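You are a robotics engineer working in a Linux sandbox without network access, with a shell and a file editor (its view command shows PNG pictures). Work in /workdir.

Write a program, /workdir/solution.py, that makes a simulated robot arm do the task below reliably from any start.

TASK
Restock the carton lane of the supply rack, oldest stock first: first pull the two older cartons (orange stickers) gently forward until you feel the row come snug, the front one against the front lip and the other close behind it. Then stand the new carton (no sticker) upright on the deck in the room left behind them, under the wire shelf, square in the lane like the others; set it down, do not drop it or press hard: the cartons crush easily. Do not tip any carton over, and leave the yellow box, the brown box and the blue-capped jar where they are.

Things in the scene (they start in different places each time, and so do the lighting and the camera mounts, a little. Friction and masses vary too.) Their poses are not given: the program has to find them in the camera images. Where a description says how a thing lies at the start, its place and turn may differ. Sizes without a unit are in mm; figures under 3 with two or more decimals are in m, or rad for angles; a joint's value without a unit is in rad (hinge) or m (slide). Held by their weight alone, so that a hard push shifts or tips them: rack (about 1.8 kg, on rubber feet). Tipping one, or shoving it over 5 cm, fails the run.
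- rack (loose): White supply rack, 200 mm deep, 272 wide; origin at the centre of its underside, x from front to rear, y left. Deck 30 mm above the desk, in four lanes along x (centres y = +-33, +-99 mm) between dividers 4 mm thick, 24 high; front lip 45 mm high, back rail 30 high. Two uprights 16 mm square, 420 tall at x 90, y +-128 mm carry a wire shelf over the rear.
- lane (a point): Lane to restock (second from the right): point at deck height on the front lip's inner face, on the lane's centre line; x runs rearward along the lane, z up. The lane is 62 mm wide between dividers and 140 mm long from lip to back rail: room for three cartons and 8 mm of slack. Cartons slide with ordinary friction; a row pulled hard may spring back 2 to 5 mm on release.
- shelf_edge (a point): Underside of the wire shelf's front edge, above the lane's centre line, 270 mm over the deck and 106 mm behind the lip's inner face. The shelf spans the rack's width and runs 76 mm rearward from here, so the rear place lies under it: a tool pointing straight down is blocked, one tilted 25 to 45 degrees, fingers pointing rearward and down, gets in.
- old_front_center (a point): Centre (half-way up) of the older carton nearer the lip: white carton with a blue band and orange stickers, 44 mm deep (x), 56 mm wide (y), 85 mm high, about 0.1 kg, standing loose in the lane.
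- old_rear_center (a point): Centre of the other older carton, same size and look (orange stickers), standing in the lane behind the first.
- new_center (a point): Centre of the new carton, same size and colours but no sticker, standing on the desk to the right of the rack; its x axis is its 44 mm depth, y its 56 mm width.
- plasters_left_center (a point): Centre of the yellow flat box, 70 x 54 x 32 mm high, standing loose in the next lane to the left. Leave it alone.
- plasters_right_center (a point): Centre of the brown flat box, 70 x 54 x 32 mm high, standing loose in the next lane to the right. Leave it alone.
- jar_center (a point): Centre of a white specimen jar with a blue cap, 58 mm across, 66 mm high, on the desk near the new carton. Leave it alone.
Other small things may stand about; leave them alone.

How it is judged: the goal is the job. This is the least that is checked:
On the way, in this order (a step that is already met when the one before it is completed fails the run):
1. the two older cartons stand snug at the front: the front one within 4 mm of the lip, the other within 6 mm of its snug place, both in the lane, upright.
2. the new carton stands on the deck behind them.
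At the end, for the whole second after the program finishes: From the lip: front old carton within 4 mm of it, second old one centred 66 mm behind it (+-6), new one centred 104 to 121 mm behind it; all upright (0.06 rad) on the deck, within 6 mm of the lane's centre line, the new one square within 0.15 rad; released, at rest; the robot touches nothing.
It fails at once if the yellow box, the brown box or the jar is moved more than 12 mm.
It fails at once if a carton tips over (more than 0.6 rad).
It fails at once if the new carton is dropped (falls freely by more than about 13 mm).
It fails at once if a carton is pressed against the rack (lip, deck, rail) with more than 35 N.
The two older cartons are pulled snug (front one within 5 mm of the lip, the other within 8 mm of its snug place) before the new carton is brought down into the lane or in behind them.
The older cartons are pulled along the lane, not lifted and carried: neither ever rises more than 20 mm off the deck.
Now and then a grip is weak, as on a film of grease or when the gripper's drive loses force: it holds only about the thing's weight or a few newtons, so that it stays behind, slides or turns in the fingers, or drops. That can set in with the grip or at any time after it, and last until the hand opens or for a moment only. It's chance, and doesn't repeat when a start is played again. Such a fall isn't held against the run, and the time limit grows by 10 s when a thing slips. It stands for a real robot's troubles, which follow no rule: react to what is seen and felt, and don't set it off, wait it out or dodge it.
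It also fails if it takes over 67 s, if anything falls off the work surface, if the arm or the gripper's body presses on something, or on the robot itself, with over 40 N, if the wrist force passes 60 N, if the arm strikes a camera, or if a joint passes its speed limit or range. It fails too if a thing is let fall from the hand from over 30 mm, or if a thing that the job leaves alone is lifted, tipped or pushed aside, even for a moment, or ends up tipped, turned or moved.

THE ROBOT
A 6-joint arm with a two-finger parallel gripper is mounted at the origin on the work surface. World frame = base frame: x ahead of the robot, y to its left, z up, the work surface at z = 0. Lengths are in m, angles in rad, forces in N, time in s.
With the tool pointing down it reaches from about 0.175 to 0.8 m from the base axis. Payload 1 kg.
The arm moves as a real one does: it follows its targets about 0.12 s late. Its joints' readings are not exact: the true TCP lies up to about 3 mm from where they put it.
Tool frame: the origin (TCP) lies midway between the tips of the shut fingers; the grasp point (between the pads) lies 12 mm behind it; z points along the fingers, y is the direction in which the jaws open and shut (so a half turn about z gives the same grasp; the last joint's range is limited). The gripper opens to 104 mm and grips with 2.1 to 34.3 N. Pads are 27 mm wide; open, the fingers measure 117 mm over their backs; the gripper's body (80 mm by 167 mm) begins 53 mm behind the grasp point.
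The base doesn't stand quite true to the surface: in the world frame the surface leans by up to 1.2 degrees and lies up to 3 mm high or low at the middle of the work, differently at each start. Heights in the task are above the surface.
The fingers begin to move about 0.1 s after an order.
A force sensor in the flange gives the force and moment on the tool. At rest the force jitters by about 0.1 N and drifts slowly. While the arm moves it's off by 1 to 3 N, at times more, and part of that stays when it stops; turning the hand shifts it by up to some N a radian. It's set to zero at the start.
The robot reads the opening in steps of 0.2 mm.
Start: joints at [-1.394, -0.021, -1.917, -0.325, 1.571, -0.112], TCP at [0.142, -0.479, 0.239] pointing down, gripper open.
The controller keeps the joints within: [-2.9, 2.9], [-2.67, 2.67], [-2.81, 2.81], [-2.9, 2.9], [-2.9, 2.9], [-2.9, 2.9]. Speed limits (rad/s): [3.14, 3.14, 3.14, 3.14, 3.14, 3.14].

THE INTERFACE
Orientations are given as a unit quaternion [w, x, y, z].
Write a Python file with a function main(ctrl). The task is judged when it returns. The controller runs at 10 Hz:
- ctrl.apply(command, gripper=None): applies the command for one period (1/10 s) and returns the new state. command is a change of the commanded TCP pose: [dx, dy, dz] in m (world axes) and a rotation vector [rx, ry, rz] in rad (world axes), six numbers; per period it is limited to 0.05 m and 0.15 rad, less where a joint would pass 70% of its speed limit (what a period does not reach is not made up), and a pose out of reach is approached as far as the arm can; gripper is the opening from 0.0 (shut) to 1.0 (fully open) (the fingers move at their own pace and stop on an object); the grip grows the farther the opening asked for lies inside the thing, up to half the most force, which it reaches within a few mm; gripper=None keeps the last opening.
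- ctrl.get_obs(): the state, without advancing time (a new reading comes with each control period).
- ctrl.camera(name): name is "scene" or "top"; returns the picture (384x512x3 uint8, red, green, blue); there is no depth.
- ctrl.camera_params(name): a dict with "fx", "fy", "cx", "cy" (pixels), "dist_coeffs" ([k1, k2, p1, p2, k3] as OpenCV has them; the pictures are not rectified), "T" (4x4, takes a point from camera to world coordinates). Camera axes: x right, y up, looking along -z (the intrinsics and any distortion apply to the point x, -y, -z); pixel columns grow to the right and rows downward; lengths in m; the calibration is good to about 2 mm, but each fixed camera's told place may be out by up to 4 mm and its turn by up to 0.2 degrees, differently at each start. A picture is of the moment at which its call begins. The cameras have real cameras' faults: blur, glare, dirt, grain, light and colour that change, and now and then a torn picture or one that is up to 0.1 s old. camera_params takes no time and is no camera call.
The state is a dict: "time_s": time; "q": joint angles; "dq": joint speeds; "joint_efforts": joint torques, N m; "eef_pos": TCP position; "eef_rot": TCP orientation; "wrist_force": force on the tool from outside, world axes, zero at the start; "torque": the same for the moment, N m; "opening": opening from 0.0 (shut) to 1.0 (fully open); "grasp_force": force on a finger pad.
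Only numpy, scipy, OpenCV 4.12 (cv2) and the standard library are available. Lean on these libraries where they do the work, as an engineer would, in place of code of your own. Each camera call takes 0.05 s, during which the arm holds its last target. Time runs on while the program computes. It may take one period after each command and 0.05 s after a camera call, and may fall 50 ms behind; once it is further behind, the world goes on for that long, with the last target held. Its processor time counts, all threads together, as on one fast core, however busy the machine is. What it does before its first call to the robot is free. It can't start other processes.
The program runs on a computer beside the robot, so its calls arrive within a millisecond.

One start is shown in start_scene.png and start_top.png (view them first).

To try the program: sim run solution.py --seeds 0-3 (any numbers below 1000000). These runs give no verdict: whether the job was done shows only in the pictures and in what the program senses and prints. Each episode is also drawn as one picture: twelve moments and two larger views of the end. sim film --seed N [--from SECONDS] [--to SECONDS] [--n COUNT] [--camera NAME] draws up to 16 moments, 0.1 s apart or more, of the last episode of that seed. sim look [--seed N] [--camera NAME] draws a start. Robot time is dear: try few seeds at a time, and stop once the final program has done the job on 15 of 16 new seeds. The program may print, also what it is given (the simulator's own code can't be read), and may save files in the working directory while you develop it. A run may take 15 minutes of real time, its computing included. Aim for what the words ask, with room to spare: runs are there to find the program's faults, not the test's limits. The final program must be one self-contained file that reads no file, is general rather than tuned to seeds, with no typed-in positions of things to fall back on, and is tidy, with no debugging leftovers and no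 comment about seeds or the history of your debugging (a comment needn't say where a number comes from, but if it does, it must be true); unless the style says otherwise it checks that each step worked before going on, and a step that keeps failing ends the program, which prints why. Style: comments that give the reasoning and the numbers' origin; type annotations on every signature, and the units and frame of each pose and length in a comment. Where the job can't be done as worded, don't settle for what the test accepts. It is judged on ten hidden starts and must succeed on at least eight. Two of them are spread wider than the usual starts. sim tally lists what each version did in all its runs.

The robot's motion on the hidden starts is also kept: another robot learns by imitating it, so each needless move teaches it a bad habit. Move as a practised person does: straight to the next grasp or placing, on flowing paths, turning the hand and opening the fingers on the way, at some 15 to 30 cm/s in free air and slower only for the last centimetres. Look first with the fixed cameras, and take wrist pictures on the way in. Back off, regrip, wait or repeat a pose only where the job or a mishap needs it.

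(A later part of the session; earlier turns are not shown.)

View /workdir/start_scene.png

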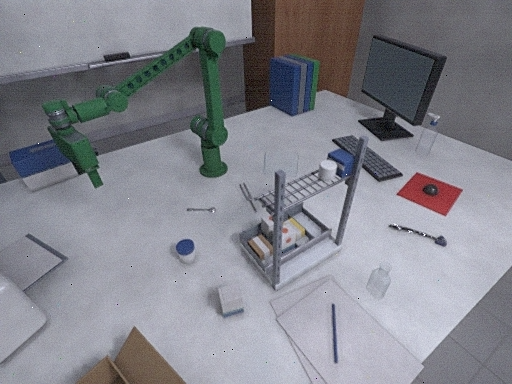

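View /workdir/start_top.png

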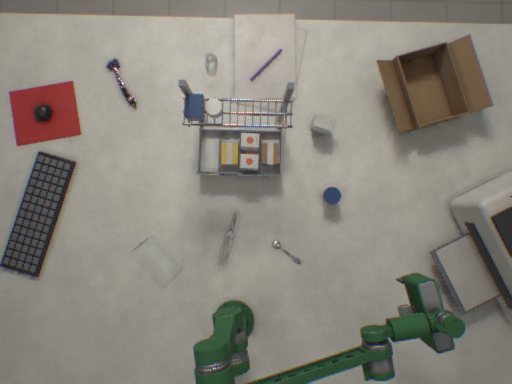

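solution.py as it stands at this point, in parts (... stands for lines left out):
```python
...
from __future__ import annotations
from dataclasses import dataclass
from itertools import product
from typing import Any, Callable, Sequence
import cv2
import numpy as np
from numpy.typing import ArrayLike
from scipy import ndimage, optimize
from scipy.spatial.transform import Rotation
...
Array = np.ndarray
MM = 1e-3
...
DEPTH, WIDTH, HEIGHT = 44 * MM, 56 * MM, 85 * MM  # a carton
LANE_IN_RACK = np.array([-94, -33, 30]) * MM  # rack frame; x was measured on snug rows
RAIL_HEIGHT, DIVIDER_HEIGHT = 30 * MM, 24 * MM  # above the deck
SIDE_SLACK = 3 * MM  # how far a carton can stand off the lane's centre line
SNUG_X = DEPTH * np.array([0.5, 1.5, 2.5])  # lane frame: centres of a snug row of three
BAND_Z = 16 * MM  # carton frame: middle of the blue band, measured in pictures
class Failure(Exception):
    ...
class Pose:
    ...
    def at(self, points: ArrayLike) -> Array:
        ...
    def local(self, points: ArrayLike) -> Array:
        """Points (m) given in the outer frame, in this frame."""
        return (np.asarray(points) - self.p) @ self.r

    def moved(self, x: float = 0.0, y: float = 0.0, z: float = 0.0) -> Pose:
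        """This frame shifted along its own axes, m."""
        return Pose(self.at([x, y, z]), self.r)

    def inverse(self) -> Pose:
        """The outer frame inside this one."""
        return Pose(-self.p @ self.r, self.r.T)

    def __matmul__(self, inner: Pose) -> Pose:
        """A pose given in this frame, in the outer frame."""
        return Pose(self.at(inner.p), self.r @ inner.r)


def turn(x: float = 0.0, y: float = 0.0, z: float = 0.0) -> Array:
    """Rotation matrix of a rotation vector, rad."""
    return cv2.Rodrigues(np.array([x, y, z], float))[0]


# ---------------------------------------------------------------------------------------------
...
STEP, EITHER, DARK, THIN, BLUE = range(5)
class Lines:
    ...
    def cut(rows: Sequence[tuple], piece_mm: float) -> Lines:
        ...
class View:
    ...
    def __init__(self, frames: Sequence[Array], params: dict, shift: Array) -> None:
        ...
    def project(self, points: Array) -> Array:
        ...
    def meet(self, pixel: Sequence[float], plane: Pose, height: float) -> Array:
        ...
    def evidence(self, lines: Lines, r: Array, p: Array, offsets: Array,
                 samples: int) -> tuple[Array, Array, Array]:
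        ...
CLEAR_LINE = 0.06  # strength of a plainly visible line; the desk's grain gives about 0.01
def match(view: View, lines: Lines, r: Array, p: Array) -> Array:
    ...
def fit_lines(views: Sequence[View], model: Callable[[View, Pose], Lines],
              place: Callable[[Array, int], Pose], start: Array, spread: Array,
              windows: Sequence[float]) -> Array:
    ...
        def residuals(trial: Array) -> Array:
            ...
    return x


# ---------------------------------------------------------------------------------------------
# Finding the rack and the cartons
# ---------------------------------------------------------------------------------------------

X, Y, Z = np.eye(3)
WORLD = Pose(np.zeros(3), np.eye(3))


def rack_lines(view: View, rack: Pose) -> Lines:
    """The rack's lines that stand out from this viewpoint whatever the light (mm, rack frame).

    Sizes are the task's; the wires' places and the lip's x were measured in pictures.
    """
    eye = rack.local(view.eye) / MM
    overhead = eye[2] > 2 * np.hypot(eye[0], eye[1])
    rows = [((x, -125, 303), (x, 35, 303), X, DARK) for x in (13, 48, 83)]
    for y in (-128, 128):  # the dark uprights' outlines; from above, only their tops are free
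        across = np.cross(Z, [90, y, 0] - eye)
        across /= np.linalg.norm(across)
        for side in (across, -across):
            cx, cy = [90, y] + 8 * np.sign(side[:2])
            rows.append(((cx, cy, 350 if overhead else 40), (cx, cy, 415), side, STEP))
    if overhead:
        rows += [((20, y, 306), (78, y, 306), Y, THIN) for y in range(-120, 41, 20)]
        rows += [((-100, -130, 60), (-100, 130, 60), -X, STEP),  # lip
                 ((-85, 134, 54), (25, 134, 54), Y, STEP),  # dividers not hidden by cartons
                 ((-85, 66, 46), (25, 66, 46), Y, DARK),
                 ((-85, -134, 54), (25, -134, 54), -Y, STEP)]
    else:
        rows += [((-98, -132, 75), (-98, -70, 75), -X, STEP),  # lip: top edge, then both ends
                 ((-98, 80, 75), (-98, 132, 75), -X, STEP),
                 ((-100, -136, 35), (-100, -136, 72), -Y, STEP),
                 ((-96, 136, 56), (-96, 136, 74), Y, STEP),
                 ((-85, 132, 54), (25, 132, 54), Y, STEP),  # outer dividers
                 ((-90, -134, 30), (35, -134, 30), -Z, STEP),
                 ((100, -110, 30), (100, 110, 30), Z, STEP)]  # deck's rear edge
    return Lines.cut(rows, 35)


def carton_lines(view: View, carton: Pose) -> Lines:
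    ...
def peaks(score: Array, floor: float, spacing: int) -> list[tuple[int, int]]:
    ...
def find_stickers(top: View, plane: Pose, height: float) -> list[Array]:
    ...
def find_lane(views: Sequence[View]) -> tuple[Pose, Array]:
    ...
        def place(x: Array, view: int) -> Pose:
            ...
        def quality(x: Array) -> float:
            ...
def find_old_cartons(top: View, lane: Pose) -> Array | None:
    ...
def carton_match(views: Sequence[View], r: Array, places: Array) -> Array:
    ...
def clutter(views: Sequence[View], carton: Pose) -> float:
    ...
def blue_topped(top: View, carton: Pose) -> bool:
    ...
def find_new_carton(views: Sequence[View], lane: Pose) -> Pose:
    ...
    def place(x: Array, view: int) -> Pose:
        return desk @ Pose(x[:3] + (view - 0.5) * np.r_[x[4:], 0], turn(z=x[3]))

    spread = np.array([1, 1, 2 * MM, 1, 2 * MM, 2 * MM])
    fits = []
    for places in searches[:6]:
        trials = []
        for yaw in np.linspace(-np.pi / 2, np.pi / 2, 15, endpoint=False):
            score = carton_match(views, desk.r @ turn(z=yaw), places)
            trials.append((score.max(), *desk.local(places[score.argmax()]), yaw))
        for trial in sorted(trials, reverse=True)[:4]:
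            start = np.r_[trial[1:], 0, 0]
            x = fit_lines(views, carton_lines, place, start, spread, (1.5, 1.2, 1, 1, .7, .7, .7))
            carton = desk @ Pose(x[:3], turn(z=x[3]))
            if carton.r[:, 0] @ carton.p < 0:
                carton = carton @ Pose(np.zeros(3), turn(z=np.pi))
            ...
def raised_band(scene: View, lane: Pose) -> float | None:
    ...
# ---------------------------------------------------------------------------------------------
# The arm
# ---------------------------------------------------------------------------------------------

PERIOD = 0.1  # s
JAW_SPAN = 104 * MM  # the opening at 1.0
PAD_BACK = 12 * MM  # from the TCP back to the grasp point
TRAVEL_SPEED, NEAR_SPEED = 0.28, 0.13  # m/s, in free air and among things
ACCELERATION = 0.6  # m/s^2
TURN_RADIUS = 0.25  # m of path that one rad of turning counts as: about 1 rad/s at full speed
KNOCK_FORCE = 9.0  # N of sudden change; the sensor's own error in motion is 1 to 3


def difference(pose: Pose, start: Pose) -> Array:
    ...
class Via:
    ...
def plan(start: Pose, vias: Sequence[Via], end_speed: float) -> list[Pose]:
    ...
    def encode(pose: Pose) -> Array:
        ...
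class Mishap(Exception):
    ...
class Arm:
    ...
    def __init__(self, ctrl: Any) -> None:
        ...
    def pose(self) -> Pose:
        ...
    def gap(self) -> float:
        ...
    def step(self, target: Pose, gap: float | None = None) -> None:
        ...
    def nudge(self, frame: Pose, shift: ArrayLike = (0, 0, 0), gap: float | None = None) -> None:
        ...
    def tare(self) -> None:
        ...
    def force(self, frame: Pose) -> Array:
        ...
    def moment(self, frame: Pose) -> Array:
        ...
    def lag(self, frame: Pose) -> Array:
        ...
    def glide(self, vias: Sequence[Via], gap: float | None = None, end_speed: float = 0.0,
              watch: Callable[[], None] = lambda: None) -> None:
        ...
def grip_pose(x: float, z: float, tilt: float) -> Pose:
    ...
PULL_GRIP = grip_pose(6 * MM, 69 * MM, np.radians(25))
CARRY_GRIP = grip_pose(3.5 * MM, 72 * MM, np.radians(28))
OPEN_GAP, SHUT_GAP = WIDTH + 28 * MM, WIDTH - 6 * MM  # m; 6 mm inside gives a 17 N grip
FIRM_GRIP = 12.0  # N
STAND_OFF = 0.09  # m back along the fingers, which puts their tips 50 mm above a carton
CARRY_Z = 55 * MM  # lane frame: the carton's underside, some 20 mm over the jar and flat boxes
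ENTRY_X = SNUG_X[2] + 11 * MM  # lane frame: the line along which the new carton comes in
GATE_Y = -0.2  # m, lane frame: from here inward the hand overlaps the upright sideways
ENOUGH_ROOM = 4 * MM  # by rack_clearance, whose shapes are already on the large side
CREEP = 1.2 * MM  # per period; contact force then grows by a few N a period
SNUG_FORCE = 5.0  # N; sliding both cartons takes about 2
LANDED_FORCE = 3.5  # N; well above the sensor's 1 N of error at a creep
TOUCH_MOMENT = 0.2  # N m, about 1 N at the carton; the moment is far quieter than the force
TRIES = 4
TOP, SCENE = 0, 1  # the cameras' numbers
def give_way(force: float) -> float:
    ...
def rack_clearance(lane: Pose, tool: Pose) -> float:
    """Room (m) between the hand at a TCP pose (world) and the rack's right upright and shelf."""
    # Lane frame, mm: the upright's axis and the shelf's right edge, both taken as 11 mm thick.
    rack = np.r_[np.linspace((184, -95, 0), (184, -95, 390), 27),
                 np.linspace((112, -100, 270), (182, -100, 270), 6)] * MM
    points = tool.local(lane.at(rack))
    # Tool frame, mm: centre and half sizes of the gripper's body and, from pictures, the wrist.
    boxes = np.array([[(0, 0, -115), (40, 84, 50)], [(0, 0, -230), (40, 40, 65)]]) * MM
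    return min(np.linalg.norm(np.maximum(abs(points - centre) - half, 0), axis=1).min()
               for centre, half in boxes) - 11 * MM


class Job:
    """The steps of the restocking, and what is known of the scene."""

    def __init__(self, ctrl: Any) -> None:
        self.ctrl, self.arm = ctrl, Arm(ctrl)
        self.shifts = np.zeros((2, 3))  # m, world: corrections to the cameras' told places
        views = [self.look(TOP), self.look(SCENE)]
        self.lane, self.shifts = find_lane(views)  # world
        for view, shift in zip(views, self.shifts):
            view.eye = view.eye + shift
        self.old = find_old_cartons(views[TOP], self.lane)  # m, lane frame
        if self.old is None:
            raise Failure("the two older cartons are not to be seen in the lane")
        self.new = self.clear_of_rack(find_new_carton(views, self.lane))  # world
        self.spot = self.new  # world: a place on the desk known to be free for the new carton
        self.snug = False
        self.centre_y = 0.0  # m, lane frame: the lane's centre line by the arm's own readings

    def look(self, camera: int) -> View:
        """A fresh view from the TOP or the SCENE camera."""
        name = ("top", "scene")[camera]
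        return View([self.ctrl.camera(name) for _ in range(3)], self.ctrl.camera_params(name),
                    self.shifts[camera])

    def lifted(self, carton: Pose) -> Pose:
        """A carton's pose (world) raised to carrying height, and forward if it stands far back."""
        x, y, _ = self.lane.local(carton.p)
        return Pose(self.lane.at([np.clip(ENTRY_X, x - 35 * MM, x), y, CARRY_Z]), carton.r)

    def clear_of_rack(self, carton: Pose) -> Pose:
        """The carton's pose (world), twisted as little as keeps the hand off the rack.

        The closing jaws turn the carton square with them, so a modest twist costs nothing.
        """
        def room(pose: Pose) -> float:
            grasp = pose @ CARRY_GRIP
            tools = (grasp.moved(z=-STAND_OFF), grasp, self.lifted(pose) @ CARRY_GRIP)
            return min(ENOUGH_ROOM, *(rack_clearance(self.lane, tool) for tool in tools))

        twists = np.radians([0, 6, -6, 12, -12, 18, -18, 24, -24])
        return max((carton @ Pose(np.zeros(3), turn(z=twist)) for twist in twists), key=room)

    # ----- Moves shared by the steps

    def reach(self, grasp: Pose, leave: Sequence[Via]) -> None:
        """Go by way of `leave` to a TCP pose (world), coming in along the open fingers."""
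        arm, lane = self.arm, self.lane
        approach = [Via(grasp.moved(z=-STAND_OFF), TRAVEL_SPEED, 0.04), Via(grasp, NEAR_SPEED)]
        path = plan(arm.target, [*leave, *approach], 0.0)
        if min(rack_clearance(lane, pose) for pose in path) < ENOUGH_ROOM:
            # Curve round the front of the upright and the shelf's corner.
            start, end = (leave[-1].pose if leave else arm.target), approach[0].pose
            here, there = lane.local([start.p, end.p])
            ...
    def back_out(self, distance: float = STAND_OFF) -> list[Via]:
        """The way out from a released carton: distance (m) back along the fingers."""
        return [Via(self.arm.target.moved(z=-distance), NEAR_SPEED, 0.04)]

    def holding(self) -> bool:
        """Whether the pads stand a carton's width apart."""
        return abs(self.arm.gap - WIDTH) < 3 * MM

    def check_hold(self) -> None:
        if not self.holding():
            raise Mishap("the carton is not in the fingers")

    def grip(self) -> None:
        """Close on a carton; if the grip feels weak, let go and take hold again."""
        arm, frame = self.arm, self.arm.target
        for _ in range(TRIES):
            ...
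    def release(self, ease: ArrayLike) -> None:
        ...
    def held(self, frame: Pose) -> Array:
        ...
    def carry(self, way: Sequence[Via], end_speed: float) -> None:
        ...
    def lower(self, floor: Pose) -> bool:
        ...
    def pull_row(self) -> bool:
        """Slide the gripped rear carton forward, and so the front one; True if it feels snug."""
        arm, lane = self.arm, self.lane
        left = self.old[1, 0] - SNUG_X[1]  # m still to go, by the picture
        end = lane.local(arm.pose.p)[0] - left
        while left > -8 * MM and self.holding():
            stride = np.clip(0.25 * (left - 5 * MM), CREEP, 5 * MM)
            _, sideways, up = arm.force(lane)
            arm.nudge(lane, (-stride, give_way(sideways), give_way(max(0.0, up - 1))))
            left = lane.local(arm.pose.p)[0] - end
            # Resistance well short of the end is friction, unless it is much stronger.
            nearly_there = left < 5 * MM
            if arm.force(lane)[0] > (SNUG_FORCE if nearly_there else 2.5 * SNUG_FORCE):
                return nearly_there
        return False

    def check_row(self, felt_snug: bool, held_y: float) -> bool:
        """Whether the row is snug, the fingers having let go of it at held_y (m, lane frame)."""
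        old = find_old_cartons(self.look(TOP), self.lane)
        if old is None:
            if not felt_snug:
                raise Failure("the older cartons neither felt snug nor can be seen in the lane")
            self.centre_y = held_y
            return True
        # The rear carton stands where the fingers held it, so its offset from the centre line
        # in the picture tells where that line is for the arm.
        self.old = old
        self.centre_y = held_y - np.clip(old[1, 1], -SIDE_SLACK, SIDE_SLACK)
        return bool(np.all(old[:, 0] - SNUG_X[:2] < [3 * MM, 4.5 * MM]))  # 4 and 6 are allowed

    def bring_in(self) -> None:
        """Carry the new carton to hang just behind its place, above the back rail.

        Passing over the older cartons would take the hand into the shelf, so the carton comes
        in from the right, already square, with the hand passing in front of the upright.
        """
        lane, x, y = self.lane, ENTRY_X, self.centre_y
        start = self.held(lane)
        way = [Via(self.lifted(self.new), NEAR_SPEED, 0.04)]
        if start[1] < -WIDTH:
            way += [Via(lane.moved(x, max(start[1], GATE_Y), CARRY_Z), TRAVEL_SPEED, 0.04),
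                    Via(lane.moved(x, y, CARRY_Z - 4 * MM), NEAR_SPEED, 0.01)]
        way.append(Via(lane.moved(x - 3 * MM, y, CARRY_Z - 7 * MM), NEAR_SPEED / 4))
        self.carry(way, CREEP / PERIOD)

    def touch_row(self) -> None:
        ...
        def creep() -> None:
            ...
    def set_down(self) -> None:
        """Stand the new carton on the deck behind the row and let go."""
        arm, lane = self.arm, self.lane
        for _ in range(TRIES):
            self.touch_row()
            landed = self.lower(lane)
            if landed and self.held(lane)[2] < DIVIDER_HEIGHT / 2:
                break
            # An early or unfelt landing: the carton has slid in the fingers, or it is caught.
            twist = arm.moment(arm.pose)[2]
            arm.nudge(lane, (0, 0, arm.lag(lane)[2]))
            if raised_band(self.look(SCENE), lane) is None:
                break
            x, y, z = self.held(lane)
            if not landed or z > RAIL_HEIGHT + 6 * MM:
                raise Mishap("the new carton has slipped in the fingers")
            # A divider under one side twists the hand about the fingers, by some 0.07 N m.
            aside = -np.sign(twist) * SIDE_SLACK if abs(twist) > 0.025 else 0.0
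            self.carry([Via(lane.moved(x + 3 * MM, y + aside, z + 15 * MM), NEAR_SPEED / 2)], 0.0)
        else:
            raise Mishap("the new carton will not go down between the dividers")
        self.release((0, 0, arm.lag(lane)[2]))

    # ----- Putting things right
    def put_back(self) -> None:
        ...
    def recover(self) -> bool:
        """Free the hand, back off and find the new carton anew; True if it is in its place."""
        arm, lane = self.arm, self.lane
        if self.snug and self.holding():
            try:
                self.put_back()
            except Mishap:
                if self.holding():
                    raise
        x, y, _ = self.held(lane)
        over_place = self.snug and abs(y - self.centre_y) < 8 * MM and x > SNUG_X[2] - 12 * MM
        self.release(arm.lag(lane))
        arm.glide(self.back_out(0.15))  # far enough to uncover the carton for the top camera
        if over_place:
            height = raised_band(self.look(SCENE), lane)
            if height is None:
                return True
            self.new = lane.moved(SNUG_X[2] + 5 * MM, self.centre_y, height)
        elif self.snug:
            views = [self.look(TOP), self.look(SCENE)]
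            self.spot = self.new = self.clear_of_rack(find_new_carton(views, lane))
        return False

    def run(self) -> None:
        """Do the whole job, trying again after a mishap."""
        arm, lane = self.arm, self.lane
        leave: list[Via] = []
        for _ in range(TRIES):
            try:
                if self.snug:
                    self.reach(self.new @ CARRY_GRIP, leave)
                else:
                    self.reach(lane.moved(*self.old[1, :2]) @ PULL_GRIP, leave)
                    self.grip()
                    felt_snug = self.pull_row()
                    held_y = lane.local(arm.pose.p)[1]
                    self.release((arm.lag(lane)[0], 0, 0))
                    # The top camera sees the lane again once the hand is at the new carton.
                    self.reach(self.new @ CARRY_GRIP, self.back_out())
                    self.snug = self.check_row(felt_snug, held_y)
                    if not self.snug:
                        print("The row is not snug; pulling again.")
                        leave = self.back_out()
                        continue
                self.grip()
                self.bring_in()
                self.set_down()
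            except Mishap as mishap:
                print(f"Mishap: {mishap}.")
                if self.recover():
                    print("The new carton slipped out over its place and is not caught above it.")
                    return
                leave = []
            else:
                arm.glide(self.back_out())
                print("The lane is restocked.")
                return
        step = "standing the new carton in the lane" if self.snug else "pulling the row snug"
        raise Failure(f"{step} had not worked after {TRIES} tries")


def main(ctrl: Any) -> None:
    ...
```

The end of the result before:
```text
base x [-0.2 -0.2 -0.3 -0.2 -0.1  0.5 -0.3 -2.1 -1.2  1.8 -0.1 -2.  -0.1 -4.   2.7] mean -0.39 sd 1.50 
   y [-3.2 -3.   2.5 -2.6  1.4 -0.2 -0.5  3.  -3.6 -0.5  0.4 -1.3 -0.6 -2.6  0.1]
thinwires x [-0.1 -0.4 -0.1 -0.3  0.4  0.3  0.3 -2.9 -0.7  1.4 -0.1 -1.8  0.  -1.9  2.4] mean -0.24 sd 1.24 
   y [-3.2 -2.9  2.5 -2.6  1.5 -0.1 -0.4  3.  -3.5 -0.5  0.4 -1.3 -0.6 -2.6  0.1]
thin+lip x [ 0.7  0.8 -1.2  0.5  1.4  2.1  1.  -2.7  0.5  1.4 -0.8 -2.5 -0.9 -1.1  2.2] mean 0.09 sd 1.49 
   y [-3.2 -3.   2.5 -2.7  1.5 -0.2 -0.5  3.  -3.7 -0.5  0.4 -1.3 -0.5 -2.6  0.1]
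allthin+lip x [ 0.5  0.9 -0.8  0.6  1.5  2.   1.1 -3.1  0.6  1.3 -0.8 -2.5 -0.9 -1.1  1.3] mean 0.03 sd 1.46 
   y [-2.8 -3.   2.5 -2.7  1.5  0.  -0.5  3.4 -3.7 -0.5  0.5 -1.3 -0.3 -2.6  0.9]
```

```bash
cd /workdir; python3 - <<'E'
s=open('solution.py').read()
def rep(a,b):
    global s
    assert s.count(a)==1,(s.count(a),a); s=s.replace(a,b)
rep("(x, 35, 303), X, DARK) for x","(x, 35, 303), X, THIN if overhead else DARK) for x")
rep('''        return bool(np.all(old[:, 0] - SNUG_X[:2] < [3 * MM, 4.5 * MM]))  # 4 and 6 are allowed
''','''        # The picture gives the gap between them well, but the lip's place only to 3 mm, so it
        # overrules a row that felt snug only when the front carton is clearly short of the lip.
        at_lip = old[0, 0] - SNUG_X[0] < (5 * MM if felt_snug else 3 * MM)
        return bool(at_lip and old[1, 0] - old[0, 0] < DEPTH + 3 * MM)
''')
rep("nearly_there = left < 5 * MM","nearly_there = left < 6 * MM")
rep('''            twist = arm.moment(arm.pose)[2]
            arm.nudge(lane, (0, 0, arm.lag(lane)[2]))
''','''            arm.nudge(lane, (0, 0, arm.lag(lane)[2]))
            twist = arm.moment(arm.pose)[2]
''')
rep("by some 0.07 N m","by some 0.05 N m")
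a=s.index("    def lifted("); b=s.index("    # ----- Moves shared")
s=s[:a]+'''    def lifted(self, carton: Pose) -> Pose:
        """A carton's pose (world) raised to carrying height.

        It also starts forward and turns toward the lane's heading, away from the shelf's corner.
        """
        x, y, _ = self.lane.local(carton.p)
        to_lane = np.clip(difference(self.lane, carton)[5], -0.3, 0.3)
        return Pose(self.lane.at([np.clip(ENTRY_X, x - 35 * MM, x), y, CARRY_Z]),
                    carton.r @ turn(z=to_lane))

    def aim_at(self, carton: Pose) -> None:
        """Plan the grasp of the carton on the desk (world), twisted if the rack is in the way."""
        def twisted(angle: float) -> Pose:
            return carton @ Pose(np.zeros(3), turn(z=angle))

        def room(angle: float) -> float:
            grasp = twisted(angle) @ CARRY_GRIP
            tools = (grasp.moved(z=-STAND_OFF), grasp, self.lifted(twisted(angle)) @ CARRY_GRIP)
            return min(ENOUGH_ROOM, *(rack_clearance(self.lane, tool) for tool in tools))

        self.twist = max(np.radians([0, 8, 16, 24]), key=room)
        self.spot = self.new = twisted(self.twist)

'''+s[b:]
rep('''        self.new = self.clear_of_rack(find_new_carton(views, self.lane))  # world
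        self.spot = self.new  # world: a place on the desk known to be free for the new carton
''','''        self.new = WORLD  # world: the pose in which the new carton is to be gripped
        self.spot = WORLD  # world: a place on the desk known to be free for it
        self.twist = 0.0  # rad by which it must first be turned to stand in that pose
        self.aim_at(find_new_carton(views, self.lane))
''')
rep("            self.spot = self.new = self.clear_of_rack(find_new_carton(views, lane))\n","            self.aim_at(find_new_carton(views, lane))\n")
rep('''    def bring_in(self)''','''    def square_up(self) -> None:
        """Turn the new carton on the desk to match the hand; friction keeps the jaws from it."""
        arm = self.arm
        for gap in (WIDTH + 10 * MM, SHUT_GAP, SHUT_GAP, SHUT_GAP):
            arm.nudge(self.lane, gap=gap)
        turned = self.new @ Pose(np.zeros(3), turn(z=self.twist))
        arm.glide([Via(turned @ CARRY_GRIP, NEAR_SPEED)])
        self.release((0, 0, 0))
        arm.glide([Via(self.new @ CARRY_GRIP, NEAR_SPEED)])
        self.twist = 0.0

    def bring_in(self)''')
rep('''                self.grip()
                self.bring_in()''','''                if self.twist:
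                    self.square_up()
                self.grip()
                self.bring_in()''')
open('solution.py','w').write(s)
t=open('dev/inject2.py').read()
t+='''
_aa=Job.aim_at
def _aa2(s,c):
    _aa(s,c); print("twist",np.degrees(s.twist))
    if DBG["id"]==4143609:
        s.twist=np.radians(20); s.spot=s.new=c@Pose(np.zeros(3),turn(z=s.twist))
Job.aim_at=_aa2
'''
open('dev/inject2.py','w').write(t)
E
OPENBLAS_NUM_THREADS=1 python3 dev/t6.py | sed -E 's/ \[.*\] \[/ [/' | awk '{print}' | grep -v -E "tw 0 clr [456] " ; cat solution.py dev/wrap.py dev/inject2.py > dev/try2.py; sim run dev/try2.py --seeds 43 | grep -v -E "printed"; grep " grip" logs/4143609.txt | tail -n 3
```

```text
seed 43: ran (22.39 s, 0.39 s of it while the program computed)
  peaks (forces smoothed over 0.04 s; joint_speed as a share of its limit): {'wrist_N': 7.34, 'joint_speed': 0.19}
    id 4143609
    twist 0.0
    __init__ (array([ 37.8,  -0.6, 101.4,   0.2]), array([ 115.1, -189.7,  -30.4]), 5)
    check_row (True, True, array([22.0, -2.7, 66.1, -0.6]), -1.1)
    touch_row [108.7   3.7  40.7]
    lower (True, array([113.9,   3.4,  23.3]), array([-3.1, -0.8,  6.9]), array([4.6, 8.7, 3.8]), 17.1)
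    touch_row [108.9   0.4  39.1]
    lower (True, array([112.9,   0.0,  -0.5]), array([-1.5,  0.4,  4.7]), array([-0.7, 10.9, -2.9]), 17.1)
    The lane is restocked.
seed 43 drawn, picture: /workdir/pics/film_70_43.png
1 run
 11.8 grip      cmd[ 124.2 -188.8   31.0] eef[ 125.8 -187.5   30.9] F[-0.1  0.1 -0.1] M[-0.0  0.1 -0.1] gap66.4 g0.0
 11.9 grip      cmd[ 124.2 -188.8   31.0] eef[ 125.5 -187.9   30.7] F[-0.3  0.2 -0.3] M[-0.1  0.0 -0.1] gap60.0 g0.0
 12.0 grip      cmd[ 124.2 -188.8   31.0] eef[ 125.5 -187.9   30.6] F[-0.1  0.1  0.3] M[-0.1  0.1 -0.1] gap56.2 g17.1
```

```bash
cd /workdir; python3 - <<'E'
s=open('solution.py').read()
def rep(a,b):
    global s
    assert s.count(a)==1,(s.count(a),a); s=s.replace(a,b)
rep("0.28, 0.13  # m/s","0.28, 0.16  # m/s")
rep('''        self.release(arm.lag(lane))
        arm.glide(''','''        if arm.gap < OPEN_GAP - 12 * MM:
            self.release(arm.lag(lane))
        arm.glide(''')
rep('''            self.aim_at(find_new_carton(views, lane))
        return False''','''            self.aim_at(find_new_carton(views, lane))
        elif (old := find_old_cartons(self.look(TOP), lane)) is not None:
            self.old = old
        return False''')
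rep("back off and find the new carton anew; True if it is in its place.","back off and look again; True if the new carton is in its place.")
rep('''            if arm.force(lane)[0] > (SNUG_FORCE''','''            if arm.force(lane)[0] > (SNUG_FORCE''')
rep('''        # The picture gives the gap between''','''        print(f"Older cartons seen {old[0, 0] / MM:.1f} and {old[1, 0] / MM:.1f} mm behind the lip;"
              f" the row {'felt' if felt_snug else 'did not feel'} snug.")
        # The picture gives the gap between''')
rep('''        self.release((0, 0, arm.lag(lane)[2]))

    # ----- Putting''','''        print(f"New carton set down {self.held(lane)[2] / MM:+.1f} mm from the expected height;"
              f" the landing {'was' if landed else 'was not'} felt.")
        self.release((0, 0, arm.lag(lane)[2]))

    # ----- Putting''')
rep('''X, Y, Z = np.eye(3)
WORLD = Pose(np.zeros(3), np.eye(3))


def rack_lines''','''def rack_lines''')
rep('''def turn(x''','''X, Y, Z = np.eye(3)
WORLD = Pose(np.zeros(3), np.eye(3))


def turn(x''')
rep('''    def inverse(self)''','''    def turned(self, angle: float) -> Pose:
        """This frame turned about its own z axis, rad."""
        return Pose(self.p, self.r @ turn(z=angle))

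    def inverse(self)''')
rep("carton = carton @ Pose(np.zeros(3), turn(z=np.pi))","carton = carton.turned(np.pi)")
rep('''        def twisted(angle: float) -> Pose:
            return carton @ Pose(np.zeros(3), turn(z=angle))

        def room(angle: float) -> float:
            grasp = twisted(angle) @ CARRY_GRIP
            tools = (grasp.moved(z=-STAND_OFF), grasp, self.lifted(twisted(angle)) @ CARRY_GRIP)
''','''        def room(angle: float) -> float:
            pose = carton.turned(angle)
            grasp = pose @ CARRY_GRIP
            tools = (grasp.moved(z=-STAND_OFF), grasp, self.lifted(pose) @ CARRY_GRIP)
''')
rep("= twisted(self.twist)","= carton.turned(self.twist)")
rep('''        turned = self.new @ Pose(np.zeros(3), turn(z=self.twist))
        arm.glide([Via(turned @ CARRY_GRIP, NEAR_SPEED)])''','''        arm.glide([Via(self.new.turned(self.twist) @ CARRY_GRIP, NEAR_SPEED)])''')
rep('''"""Turn the new carton on the desk to match the hand; friction keeps the jaws from it."""''','''"""Turn the new carton to match a twisted grasp: the pads' friction would hold it askew."""''')
rep('''        def room''','''        def room''')
rep('''    def check_hold(self) -> None:
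''','''    def check_hold(self) -> None:
        """Raise a Mishap if the carton has left the fingers."""
''')
open('solution.py','w').write(s)
E
awk 'length>100' solution.py; python3 -m pyflakes solution.py 2>/dev/null; cat solution.py
```

```text
"""Restock the carton lane: pull the two older cartons snug, then stand the new one behind them.

Two fixed cameras give the poses of the rack and the cartons, by fitting their edges. The
cameras and the arm disagree by several mm, more than the lane's slack, so every contact is
made by feel, and the pulled carton serves to tie the pictures to the arm's own readings.

Units are m, rad, N and s. Frames:
  world   the robot's base: x ahead, y left, z up.
  lane    origin on the deck at the lip's inner face, on the centre line; x rearward, z up.
  rack    origin at the centre of the underside; axes as the lane's.
  carton  origin at the centre of the underside; x along the depth, y along the width, z up.
  tool    origin at the TCP; z along the fingers, y along the jaws' travel.
"""
from __future__ import annotations

from dataclasses import dataclass
from itertools import product
from typing import Any, Callable, Sequence

import cv2
import numpy as np
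from numpy.typing import ArrayLike
from scipy import ndimage, optimize
from scipy.spatial.transform import Rotation

cv2.setNumThreads(1)  # all threads' processor time counts, so more of them gain nothing

Array = np.ndarray
MM = 1e-3

# Sizes in m, from the task description unless a comment says otherwise.
DEPTH, WIDTH, HEIGHT = 44 * MM, 56 * MM, 85 * MM  # a carton
LANE_IN_RACK = np.array([-94, -33, 30]) * MM  # rack frame; x was measured on snug rows
RAIL_HEIGHT, DIVIDER_HEIGHT = 30 * MM, 24 * MM  # above the deck
SIDE_SLACK = 3 * MM  # how far a carton can stand off the lane's centre line
SNUG_X = DEPTH * np.array([0.5, 1.5, 2.5])  # lane frame: centres of a snug row of three
BAND_Z = 16 * MM  # carton frame: middle of the blue band, measured in pictures


class Failure(Exception):
    """A step could not be done; the message says why."""


@dataclass(frozen=True)
class Pose:
    """A frame inside another (the world, unless stated): origin p in m, rotation matrix r."""

    p: Array
    r: Array

    def at(self, points: ArrayLike) -> Array:
        """Points (m) given in this frame, in the outer frame."""
        return np.asarray(points) @ self.r.T + self.p

    def local(self, points: ArrayLike) -> Array:
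        """Points (m) given in the outer frame, in this frame."""
        return (np.asarray(points) - self.p) @ self.r

    def moved(self, x: float = 0.0, y: float = 0.0, z: float = 0.0) -> Pose:
        """This frame shifted along its own axes, m."""
        return Pose(self.at([x, y, z]), self.r)

    def turned(self, angle: float) -> Pose:
        """This frame turned about its own z axis, rad."""
        return Pose(self.p, self.r @ turn(z=angle))

    def inverse(self) -> Pose:
        """The outer frame inside this one."""
        return Pose(-self.p @ self.r, self.r.T)

    def __matmul__(self, inner: Pose) -> Pose:
        """A pose given in this frame, in the outer frame."""
        return Pose(self.at(inner.p), self.r @ inner.r)


X, Y, Z = np.eye(3)
WORLD = Pose(np.zeros(3), np.eye(3))


def turn(x: float = 0.0, y: float = 0.0, z: float = 0.0) -> Array:
    """Rotation matrix of a rotation vector, rad."""
    return cv2.Rodrigues(np.array([x, y, z], float))[0]


# ---------------------------------------------------------------------------------------------
# Pictures and line fitting
# ---------------------------------------------------------------------------------------------

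# How a model line shows in a picture: a step up in brightness toward its `side`, a step of
# either sign, a thin dark line, a thin line that is dark or glints, or a thin blue band.
STEP, EITHER, DARK, THIN, BLUE = range(5)


@dataclass(frozen=True)
class Lines:
    """Straight pieces of a model: ends a and b (m) and a direction across, in its own frame."""

    a: Array
    b: Array
    side: Array
    kind: Array

    @staticmethod
    def cut(rows: Sequence[tuple], piece_mm: float) -> Lines:
        """From rows (a in mm, b in mm, side, kind). Short pieces let a hidden part drop out."""
        pieces = []
        for a, b, side, kind in rows:
            count = max(1, round(np.linalg.norm(np.subtract(b, a)) / piece_mm))
            ends = np.linspace(a, b, count + 1) * MM
            pieces += [(ends[i], ends[i + 1], side, kind) for i in range(count)]
        return Lines(*(np.array(column) for column in zip(*pieces)))


class View:
    """One camera's picture, its geometry, and the filtered maps that lines are sought in."""

    def __init__(self, frames: Sequence[Array], params: dict, shift: Array) -> None:
        """shift: correction (m, world) to the camera's told place."""
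        k = np.array([[params["fx"], 0, params["cx"]], [0, params["fy"], params["cy"]], [0, 0, 1]])
        to_world = np.asarray(params["T"])
        self.eye = to_world[:3, 3] + shift
        self.matrix = k @ np.diag([1, -1, -1]) @ to_world[:3, :3].T

        # The median of three frames drops a torn one and some of the grain.
        picture = frames[0]
        if len(frames) == 3:
            low, high = np.minimum(*frames[:2]), np.maximum(*frames[:2])
            picture = np.clip(frames[2], low, high)
        if np.any(params["dist_coeffs"]):
            picture = cv2.undistort(picture, k, np.asarray(params["dist_coeffs"]))
        rgb = picture.astype(np.float32)

        # Colour is read from log ratios, which shadows leave alone. A top-hat keeps only small
        # patches, which removes the light's own tint and large things such as the jar's cap.
        red, green, blue = cv2.split(np.log(cv2.GaussianBlur(rgb, (0, 0), 0.8) + 10))
        self.orange, self.blue = red - green, blue - red
        self.band = cv2.morphologyEx((blue + green) / 2 - red, cv2.MORPH_TOPHAT, np.ones((7, 7)))
        self.band -= cv2.blur(self.band, (31, 31))

        # Blur mixes light, not pixel values: squaring undoes the gamma so edges stay in place.
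        light = cv2.GaussianBlur(cv2.cvtColor(rgb, cv2.COLOR_RGB2GRAY) ** 2, (0, 0), 0.7)
        level = cv2.blur(light, (15, 15)) + 50
        self.maps = cv2.merge([cv2.Sobel(light, -1, 1, 0) / (8 * level),
                               cv2.Sobel(light, -1, 0, 1) / (8 * level),
                               cv2.Laplacian(light, -1) / level, self.band])

    def project(self, points: Array) -> Array:
        """Pixels (column, row) of points (m, world)."""
        h = (points - self.eye) @ self.matrix.T
        return h[..., :2] / h[..., 2:]

    def meet(self, pixel: Sequence[float], plane: Pose, height: float) -> Array:
        """World point where a pixel's ray is `height` m above the xy plane of `plane`."""
        ray = np.linalg.solve(self.matrix, [pixel[0], pixel[1], 1.0])
        return self.eye + ray * (height - plane.local(self.eye)[2]) / (ray @ plane.r[:, 2])

    def evidence(self, lines: Lines, r: Array, p: Array, offsets: Array,
                 samples: int) -> tuple[Array, Array, Array]:
        """How strongly each line shows, with the model turned by r and placed at each of p.

        p is (n, 3), m, world; offsets are pixels across the line. Returns the strength
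        (n, lines, offsets), and each line's middle and unit normal in the picture.
        """
        a, b, beside = (self.project(q @ r.T + p[:, None])
                        for q in (lines.a, lines.b, lines.a + lines.side * MM))
        normal = (b - a)[..., ::-1] * [-1, 1]
        normal /= np.linalg.norm(normal, axis=-1, keepdims=True) + 1e-9
        normal *= np.sign(np.sum((beside - a) * normal, axis=-1, keepdims=True))
        start = (a[:, :, None] + normal[:, :, None] * offsets[:, None]).astype(np.float32)
        run = (b - a).astype(np.float32)[:, :, None]
        mean = sum(cv2.remap(self.maps, (start + run * ((i + 0.5) / samples))
                             .reshape(len(p), -1, 2), None, cv2.INTER_LINEAR)
                   for i in range(samples)).reshape(*start.shape[:3], 4) / samples
        slope = mean[..., 0] * normal[..., :1] + mean[..., 1] * normal[..., 1:]
        ridge, band = mean[..., 2], mean[..., 3]
        strength = np.choose(lines.kind[:, None], [slope, abs(slope), ridge, abs(ridge), band])
        return strength, (a + b) / 2, normal


CLEAR_LINE = 0.06  # strength of a plainly visible line; the desk's grain gives about 0.01


def match(view: View, lines: Lines, r: Array, p: Array) -> Array:
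    """Share of the lines that show (up to 1), for the model turned by r at each of p (m, world)."""
    strength = view.evidence(lines, r, p, np.zeros(1), 3)[0][..., 0]
    return np.tanh(strength / CLEAR_LINE).mean(axis=1)


def fit_lines(views: Sequence[View], model: Callable[[View, Pose], Lines],
              place: Callable[[Array, int], Pose], start: Array, spread: Array,
              windows: Sequence[float]) -> Array:
    """Parameters x that lay the model, posed at place(x, view number), on the pictures.

    Each line is drawn to the evidence inside a window (pixels) that narrows from round to
    round; a line with faint or scattered evidence counts for little. spread is the standard
    deviation of a prior on x about start.
    """
    offsets = np.linspace(-6, 6, 37)
    x = start
    models = [model(view, place(x, i)) for i, view in enumerate(views)]
    for window in windows:
        targets = []
        for i, (view, lines) in enumerate(zip(views, models)):
            pose = place(x, i)
            strength, middle, normal = (
                q[0] for q in view.evidence(lines, pose.r, pose.p[None], offsets, 8))
            strength = np.maximum(strength, 0)
            nearness = np.exp(-0.5 * (offsets / window) ** 2)
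            share = strength ** 3 * nearness + 1e-12
            share /= share.sum(axis=1, keepdims=True)
            # Dividing out the window's own pull toward zero makes the rounds converge quickly.
            offset = share @ offsets * (1 + 0.3 / window ** 2)
            scatter = share @ offsets ** 2 - (share @ offsets) ** 2
            weight = np.tanh((strength * nearness).max(axis=1) / CLEAR_LINE)
            weight /= np.sqrt(scatter + 0.05) * np.hypot(1, offset / window)
            targets.append(((lines.a + lines.b) / 2, middle + normal * offset[:, None],
                            normal * weight[:, None]))

        def residuals(trial: Array) -> Array:
            misses = [np.sum((view.project(place(trial, i).at(points)) - seen) * pull, axis=1)
                      for i, (view, (points, seen, pull)) in enumerate(zip(views, targets))]
            return np.concatenate(misses + [(trial - start) / spread])

        # The problem is nearly linear, so one Gauss-Newton step a round is enough.
        jacobian = optimize.approx_fprime(x, residuals, 1e-6)
        x = x - np.linalg.lstsq(jacobian, residuals(x), rcond=None)[0]
    return x


# ---------------------------------------------------------------------------------------------
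# Finding the rack and the cartons
# ---------------------------------------------------------------------------------------------

def rack_lines(view: View, rack: Pose) -> Lines:
    """The rack's lines that stand out from this viewpoint whatever the light (mm, rack frame).

    Sizes are the task's; the wires' places and the lip's x were measured in pictures.
    """
    eye = rack.local(view.eye) / MM
    overhead = eye[2] > 2 * np.hypot(eye[0], eye[1])
    rows = [((x, -125, 303), (x, 35, 303), X, THIN if overhead else DARK) for x in (13, 48, 83)]
    for y in (-128, 128):  # the dark uprights' outlines; from above, only their tops are free
        across = np.cross(Z, [90, y, 0] - eye)
        across /= np.linalg.norm(across)
        for side in (across, -across):
            cx, cy = [90, y] + 8 * np.sign(side[:2])
            rows.append(((cx, cy, 350 if overhead else 40), (cx, cy, 415), side, STEP))
    if overhead:
        rows += [((20, y, 306), (78, y, 306), Y, THIN) for y in range(-120, 41, 20)]
        rows += [((-100, -130, 60), (-100, 130, 60), -X, STEP),  # lip
                 ((-85, 134, 54), (25, 134, 54), Y, STEP),  # dividers not hidden by cartons
                 ((-85, 66, 46), (25, 66, 46), Y, DARK),
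                 ((-85, -134, 54), (25, -134, 54), -Y, STEP)]
    else:
        rows += [((-98, -132, 75), (-98, -70, 75), -X, STEP),  # lip: top edge, then both ends
                 ((-98, 80, 75), (-98, 132, 75), -X, STEP),
                 ((-100, -136, 35), (-100, -136, 72), -Y, STEP),
                 ((-96, 136, 56), (-96, 136, 74), Y, STEP),
                 ((-85, 132, 54), (25, 132, 54), Y, STEP),  # outer dividers
                 ((-90, -134, 30), (35, -134, 30), -Z, STEP),
                 ((100, -110, 30), (100, 110, 30), Z, STEP)]  # deck's rear edge
    return Lines.cut(rows, 35)


def carton_lines(view: View, carton: Pose) -> Lines:
    """The edges and blue band of the carton's faces that look toward the camera (carton frame)."""
    half = np.array([DEPTH, WIDTH, HEIGHT]) / 2 / MM
    centre, axes = half * Z, np.eye(3)
    eye = carton.local(view.eye) / MM - centre
    facing = (abs(eye) - half) / np.linalg.norm(eye) * np.sign(eye)  # sine of each face's slant
    rows = []
    for along, (i, j) in enumerate([(1, 2), (0, 2), (0, 1)]):
        if abs(eye[along]) > 0.9 * np.linalg.norm(eye):  # seen end-on: too short to be of use
            continue
        run = axes[along] * (half[along] - 3)
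        for si, sj in product((-1, 1), repeat=2):
            # The underside's edges are lost between the band and the carton's own shadow.
            if max(si * facing[i], sj * facing[j]) > 0.05 and (j, sj) != (2, -1):
                middle = centre + si * half[i] * axes[i] + sj * half[j] * axes[j]
                rows.append((middle - run, middle + run, np.cross(run, eye), EITHER))
    for i in (0, 1):
        if abs(facing[i]) > 0.12:
            middle = np.sign(eye[i]) * half[i] * axes[i] + BAND_Z / MM * Z
            run = axes[1 - i] * (half[1 - i] - 3)
            rows.append((middle - run, middle + run, Z, DARK))
            if abs(facing[i]) > 0.35:  # colour is coarser than brightness and needs a full view
                rows.append((middle - run, middle + run, Z, BLUE))
    rows = [(a, b, side / np.linalg.norm(side), kind) for a, b, side, kind in rows]
    return Lines.cut(rows, 17)


def peaks(score: Array, floor: float, spacing: int) -> list[tuple[int, int]]:
    """Local maxima above floor as pixels (column, row), strongest first."""
    rows, columns = np.nonzero((score == cv2.dilate(score, np.ones((spacing, spacing))))
                               & (score > floor))
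    return [(columns[i], rows[i]) for i in np.argsort(-score[rows, columns])]


def find_stickers(top: View, plane: Pose, height: float) -> list[Array]:
    """World points of small round orange spots, taken to be `height` m above `plane`.

    A sticker is some 7 pixels across and, unlike a box or a pad, has no orange all round it.
    """
    ring = abs(np.hypot(*np.mgrid[-6:7, -6:7]) - 6) < 0.5
    smooth = cv2.GaussianBlur(top.orange, (0, 0), 1.5)
    score = smooth - cv2.dilate(smooth, ring.astype(np.uint8))
< truncated lines 307-643 >
...     view.eye = view.eye + shift
        self.old = find_old_cartons(views[TOP], self.lane)  # m, lane frame
        if self.old is None:
            raise Failure("the two older cartons are not to be seen in the lane")
        self.new = WORLD  # world: the pose in which the new carton is to be gripped
        self.spot = WORLD  # world: a place on the desk known to be free for it
        self.twist = 0.0  # rad by which it must first be turned to stand in that pose
        self.aim_at(find_new_carton(views, self.lane))
        self.snug = False
        self.centre_y = 0.0  # m, lane frame: the lane's centre line by the arm's own readings

    def look(self, camera: int) -> View:
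        """A fresh view from the TOP or the SCENE camera."""
        name = ("top", "scene")[camera]
        return View([self.ctrl.camera(name) for _ in range(3)], self.ctrl.camera_params(name),
                    self.shifts[camera])

    def lifted(self, carton: Pose) -> Pose:
        """A carton's pose (world) raised to carrying height.

        It also starts forward and turns toward the lane's heading, away from the shelf's corner.
        """
        x, y, _ = self.lane.local(carton.p)
        to_lane = np.clip(difference(self.lane, carton)[5], -0.3, 0.3)
        return Pose(self.lane.at([np.clip(ENTRY_X, x - 35 * MM, x), y, CARRY_Z]),
                    carton.r @ turn(z=to_lane))

    def aim_at(self, carton: Pose) -> None:
        """Plan the grasp of the carton on the desk (world), twisted if the rack is in the way."""
        def room(angle: float) -> float:
            pose = carton.turned(angle)
            grasp = pose @ CARRY_GRIP
            tools = (grasp.moved(z=-STAND_OFF), grasp, self.lifted(pose) @ CARRY_GRIP)
            return min(ENOUGH_ROOM, *(rack_clearance(self.lane, tool) for tool in tools))

        self.twist = max(np.radians([0, 8, 16, 24]), key=room)
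        self.spot = self.new = carton.turned(self.twist)

    # ----- Moves shared by the steps

    def reach(self, grasp: Pose, leave: Sequence[Via]) -> None:
        """Go by way of `leave` to a TCP pose (world), coming in along the open fingers."""
        arm, lane = self.arm, self.lane
        approach = [Via(grasp.moved(z=-STAND_OFF), TRAVEL_SPEED, 0.04), Via(grasp, NEAR_SPEED)]
        path = plan(arm.target, [*leave, *approach], 0.0)
        if min(rack_clearance(lane, pose) for pose in path) < ENOUGH_ROOM:
            # Curve round the front of the upright and the shelf's corner.
            start, end = (leave[-1].pose if leave else arm.target), approach[0].pose
            here, there = lane.local([start.p, end.p])
            gate = lane.at([min(here[0], there[0]) + 0.02, GATE_Y, (here[2] + there[2]) / 2])
            halfway = turn(*difference(end, start)[3:] / 2) @ start.r
            if min(here[1], there[1]) < GATE_Y < max(here[1], there[1]):
                approach.insert(0, Via(Pose(gate, halfway), TRAVEL_SPEED, 0.08))
        arm.glide([*leave, *approach], OPEN_GAP)

    def back_out(self, distance: float = STAND_OFF) -> list[Via]:
        """The way out from a released carton: distance (m) back along the fingers."""
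        return [Via(self.arm.target.moved(z=-distance), NEAR_SPEED, 0.04)]

    def holding(self) -> bool:
        """Whether the pads stand a carton's width apart."""
        return abs(self.arm.gap - WIDTH) < 3 * MM

    def check_hold(self) -> None:
        """Raise a Mishap if the carton has left the fingers."""
        if not self.holding():
            raise Mishap("the carton is not in the fingers")

    def grip(self) -> None:
        """Close on a carton; if the grip feels weak, let go and take hold again."""
        arm, frame = self.arm, self.arm.target
        for _ in range(TRIES):
            for _ in range(2):
                arm.nudge(frame, gap=WIDTH + 10 * MM)
            arm.tare()
            # Dividers keep a carton from centring itself, so the hand gives way instead.
            for gap in (WIDTH + 3 * MM, WIDTH - 2 * MM, *[SHUT_GAP] * 4):
                arm.nudge(frame, (0, give_way(arm.force(frame)[1]), 0), gap)
                if self.holding() and arm.state["grasp_force"] > FIRM_GRIP:
                    return
            self.check_hold()
        raise Failure("the gripper will not take a firm hold")

    def release(self, ease: ArrayLike) -> None:
        """Take the load off by the shift `ease` (m, lane frame), then open the fingers."""
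        self.arm.nudge(self.lane, ease)
        for _ in range(2):
            self.arm.nudge(self.lane, gap=OPEN_GAP)

    def held(self, frame: Pose) -> Array:
        """Where the new carton's underside is if it has not slipped, m, in `frame`."""
        return frame.local((self.arm.pose @ CARRY_GRIP.inverse()).p)

    def carry(self, way: Sequence[Via], end_speed: float) -> None:
        """Take the new carton through poses of its own (world), ending at end_speed (m/s)."""
        vias = [Via(via.pose @ CARRY_GRIP, via.speed, via.blend) for via in way]
        self.arm.glide(vias, end_speed=end_speed, watch=self.check_hold)

    def lower(self, floor: Pose) -> bool:
        """Lower the new carton to the xy plane of `floor` (world); True if it is felt to land.

        The floor's height is known to some 5 mm. A slack grip feels nothing, hence the limit.
        """
        arm = self.arm
        while self.held(floor)[2] > -6 * MM:
            stride = np.clip(0.35 * (self.held(floor)[2] - 6 * MM), CREEP, 3 * MM)
            arm.nudge(floor, (0, give_way(arm.force(floor)[1]), -stride))
            self.check_hold()
            if arm.force(floor)[2] > LANDED_FORCE:
                return True
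        return False

    # ----- The steps

    def pull_row(self) -> bool:
        """Slide the gripped rear carton forward, and so the front one; True if it feels snug."""
        arm, lane = self.arm, self.lane
        left = self.old[1, 0] - SNUG_X[1]  # m still to go, by the picture
        end = lane.local(arm.pose.p)[0] - left
        while left > -8 * MM and self.holding():
            stride = np.clip(0.25 * (left - 5 * MM), CREEP, 5 * MM)
            _, sideways, up = arm.force(lane)
            arm.nudge(lane, (-stride, give_way(sideways), give_way(max(0.0, up - 1))))
            left = lane.local(arm.pose.p)[0] - end
            # Resistance well short of the end is friction, unless it is much stronger.
            nearly_there = left < 6 * MM
            if arm.force(lane)[0] > (SNUG_FORCE if nearly_there else 2.5 * SNUG_FORCE):
                return nearly_there
        return False

    def check_row(self, felt_snug: bool, held_y: float) -> bool:
        """Whether the row is snug, the fingers having let go of it at held_y (m, lane frame)."""
        old = find_old_cartons(self.look(TOP), self.lane)
        if old is None:
            if not felt_snug:
                raise Failure("the older cartons neither felt snug nor can be seen in the lane")
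            self.centre_y = held_y
            return True
        # The rear carton stands where the fingers held it, so its offset from the centre line
        # in the picture tells where that line is for the arm.
        self.old = old
        self.centre_y = held_y - np.clip(old[1, 1], -SIDE_SLACK, SIDE_SLACK)
        print(f"Older cartons seen {old[0, 0] / MM:.1f} and {old[1, 0] / MM:.1f} mm behind the lip;"
              f" the row {'felt' if felt_snug else 'did not feel'} snug.")
        # The picture gives the gap between them well, but the lip's place only to 3 mm, so it
        # overrules a row that felt snug only when the front carton is clearly short of the lip.
        at_lip = old[0, 0] - SNUG_X[0] < (5 * MM if felt_snug else 3 * MM)
        return bool(at_lip and old[1, 0] - old[0, 0] < DEPTH + 3 * MM)

    def square_up(self) -> None:
        """Turn the new carton to match a twisted grasp: the pads' friction would hold it askew."""
        arm = self.arm
        for gap in (WIDTH + 10 * MM, SHUT_GAP, SHUT_GAP, SHUT_GAP):
            arm.nudge(self.lane, gap=gap)
        arm.glide([Via(self.new.turned(self.twist) @ CARRY_GRIP, NEAR_SPEED)])
        self.release((0, 0, 0))
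        arm.glide([Via(self.new @ CARRY_GRIP, NEAR_SPEED)])
        self.twist = 0.0

    def bring_in(self) -> None:
        """Carry the new carton to hang just behind its place, above the back rail.

        Passing over the older cartons would take the hand into the shelf, so the carton comes
        in from the right, already square, with the hand passing in front of the upright.
        """
        lane, x, y = self.lane, ENTRY_X, self.centre_y
        start = self.held(lane)
        way = [Via(self.lifted(self.new), NEAR_SPEED, 0.04)]
        if start[1] < -WIDTH:
            way += [Via(lane.moved(x, max(start[1], GATE_Y), CARRY_Z), TRAVEL_SPEED, 0.04),
                    Via(lane.moved(x, y, CARRY_Z - 4 * MM), NEAR_SPEED, 0.01)]
        way.append(Via(lane.moved(x - 3 * MM, y, CARRY_Z - 7 * MM), NEAR_SPEED / 4))
        self.carry(way, CREEP / PERIOD)

    def touch_row(self) -> None:
        """Feel for the back of the row, then stand off 3 mm, near the middle of the 8 mm slack."""
        arm, lane = self.arm, self.lane

        def creep() -> None:
            # Below the lip's top, a push cannot tip the row; the rail is still 10 mm lower.
            sink = lane.local((arm.target @ CARRY_GRIP.inverse()).p)[2] > RAIL_HEIGHT + 11 * MM
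            arm.nudge(lane, (-CREEP, 0, -CREEP * sink))
            self.check_hold()

        creep()
        creep()
        arm.tare()
        while abs(arm.moment(lane)[1]) < TOUCH_MOMENT and self.held(lane)[0] > SNUG_X[2] - 7 * MM:
            creep()
        arm.nudge(lane, (arm.lag(lane)[0] + 3 * MM, 0, 0))

    def set_down(self) -> None:
        """Stand the new carton on the deck behind the row and let go."""
        arm, lane = self.arm, self.lane
        for _ in range(TRIES):
            self.touch_row()
            landed = self.lower(lane)
            if landed and self.held(lane)[2] < DIVIDER_HEIGHT / 2:
                break
            # An early or unfelt landing: the carton has slid in the fingers, or it is caught.
            arm.nudge(lane, (0, 0, arm.lag(lane)[2]))
            twist = arm.moment(arm.pose)[2]
            if raised_band(self.look(SCENE), lane) is None:
                break
            x, y, z = self.held(lane)
            if not landed or z > RAIL_HEIGHT + 6 * MM:
                raise Mishap("the new carton has slipped in the fingers")
            # A divider under one side twists the hand about the fingers, by some 0.05 N m.
            aside = -np.sign(twist) * SIDE_SLACK if abs(twist) > 0.025 else 0.0
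            self.carry([Via(lane.moved(x + 3 * MM, y + aside, z + 15 * MM), NEAR_SPEED / 2)], 0.0)
        else:
            raise Mishap("the new carton will not go down between the dividers")
        print(f"New carton set down {self.held(lane)[2] / MM:+.1f} mm from the expected height;"
              f" the landing {'was' if landed else 'was not'} felt.")
        self.release((0, 0, arm.lag(lane)[2]))

    # ----- Putting things right

    def put_back(self) -> None:
        """Stand the new carton on the desk where it was, to take a fresh grip of it."""
        lane = self.lane
        x, y, z = self.held(lane)
        turned = (self.arm.target @ CARRY_GRIP.inverse()).r
        way = [Via(Pose(lane.at([x, y, max(z + 5 * MM, CARRY_Z)]), turned), NEAR_SPEED, 0.01)]
        if y > GATE_Y:
            way.append(Via(lane.moved(ENTRY_X, GATE_Y, CARRY_Z), NEAR_SPEED, 0.04))
        way += [Via(self.lifted(self.spot), TRAVEL_SPEED, 0.03),
                Via(self.spot.moved(z=30 * MM), NEAR_SPEED)]  # it may hang up to 25 mm low
        self.carry(way, 0.0)
        self.arm.nudge(lane)
        self.arm.tare()
        self.lower(self.spot)
        self.release((0, 0, self.arm.lag(lane)[2]))

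    def recover(self) -> bool:
        """Free the hand, back off and look again; True if the new carton is in its place."""
        arm, lane = self.arm, self.lane
        if self.snug and self.holding():
            try:
                self.put_back()
            except Mishap:
                if self.holding():
                    raise
        x, y, _ = self.held(lane)
        over_place = self.snug and abs(y - self.centre_y) < 8 * MM and x > SNUG_X[2] - 12 * MM
        if arm.gap < OPEN_GAP - 12 * MM:
            self.release(arm.lag(lane))
        arm.glide(self.back_out(0.15))  # far enough to uncover the carton for the top camera
        if over_place:
            height = raised_band(self.look(SCENE), lane)
            if height is None:
                return True
            self.new = lane.moved(SNUG_X[2] + 5 * MM, self.centre_y, height)
        elif self.snug:
            views = [self.look(TOP), self.look(SCENE)]
            self.aim_at(find_new_carton(views, lane))
        elif (old := find_old_cartons(self.look(TOP), lane)) is not None:
            self.old = old
        return False

    def run(self) -> None:
        """Do the whole job, trying again after a mishap."""
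        arm, lane = self.arm, self.lane
        leave: list[Via] = []
        for _ in range(TRIES):
            try:
                if self.snug:
                    self.reach(self.new @ CARRY_GRIP, leave)
                else:
                    self.reach(lane.moved(*self.old[1, :2]) @ PULL_GRIP, leave)
                    self.grip()
                    felt_snug = self.pull_row()
                    held_y = lane.local(arm.pose.p)[1]
                    self.release((arm.lag(lane)[0], 0, 0))
                    # The top camera sees the lane again once the hand is at the new carton.
                    self.reach(self.new @ CARRY_GRIP, self.back_out())
                    self.snug = self.check_row(felt_snug, held_y)
                    if not self.snug:
                        print("The row is not snug; pulling again.")
                        leave = self.back_out()
                        continue
                if self.twist:
                    self.square_up()
                self.grip()
                self.bring_in()
                self.set_down()
            except Mishap as mishap:
                print(f"Mishap: {mishap}.")
                if self.recover():
                    print("The new carton slipped out over its place and is not caught above it.")
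                    return
                leave = []
            else:
                arm.glide(self.back_out())
                print("The lane is restocked.")
                return
        step = "standing the new carton in the lane" if self.snug else "pulling the row snug"
        raise Failure(f"{step} had not worked after {TRIES} tries")


def main(ctrl: Any) -> None:
    """Restock the lane, or print why it could not be done."""
    try:
        Job(ctrl).run()
    except (Failure, Mishap) as reason:
        print(f"Stopped: {reason}.")
```

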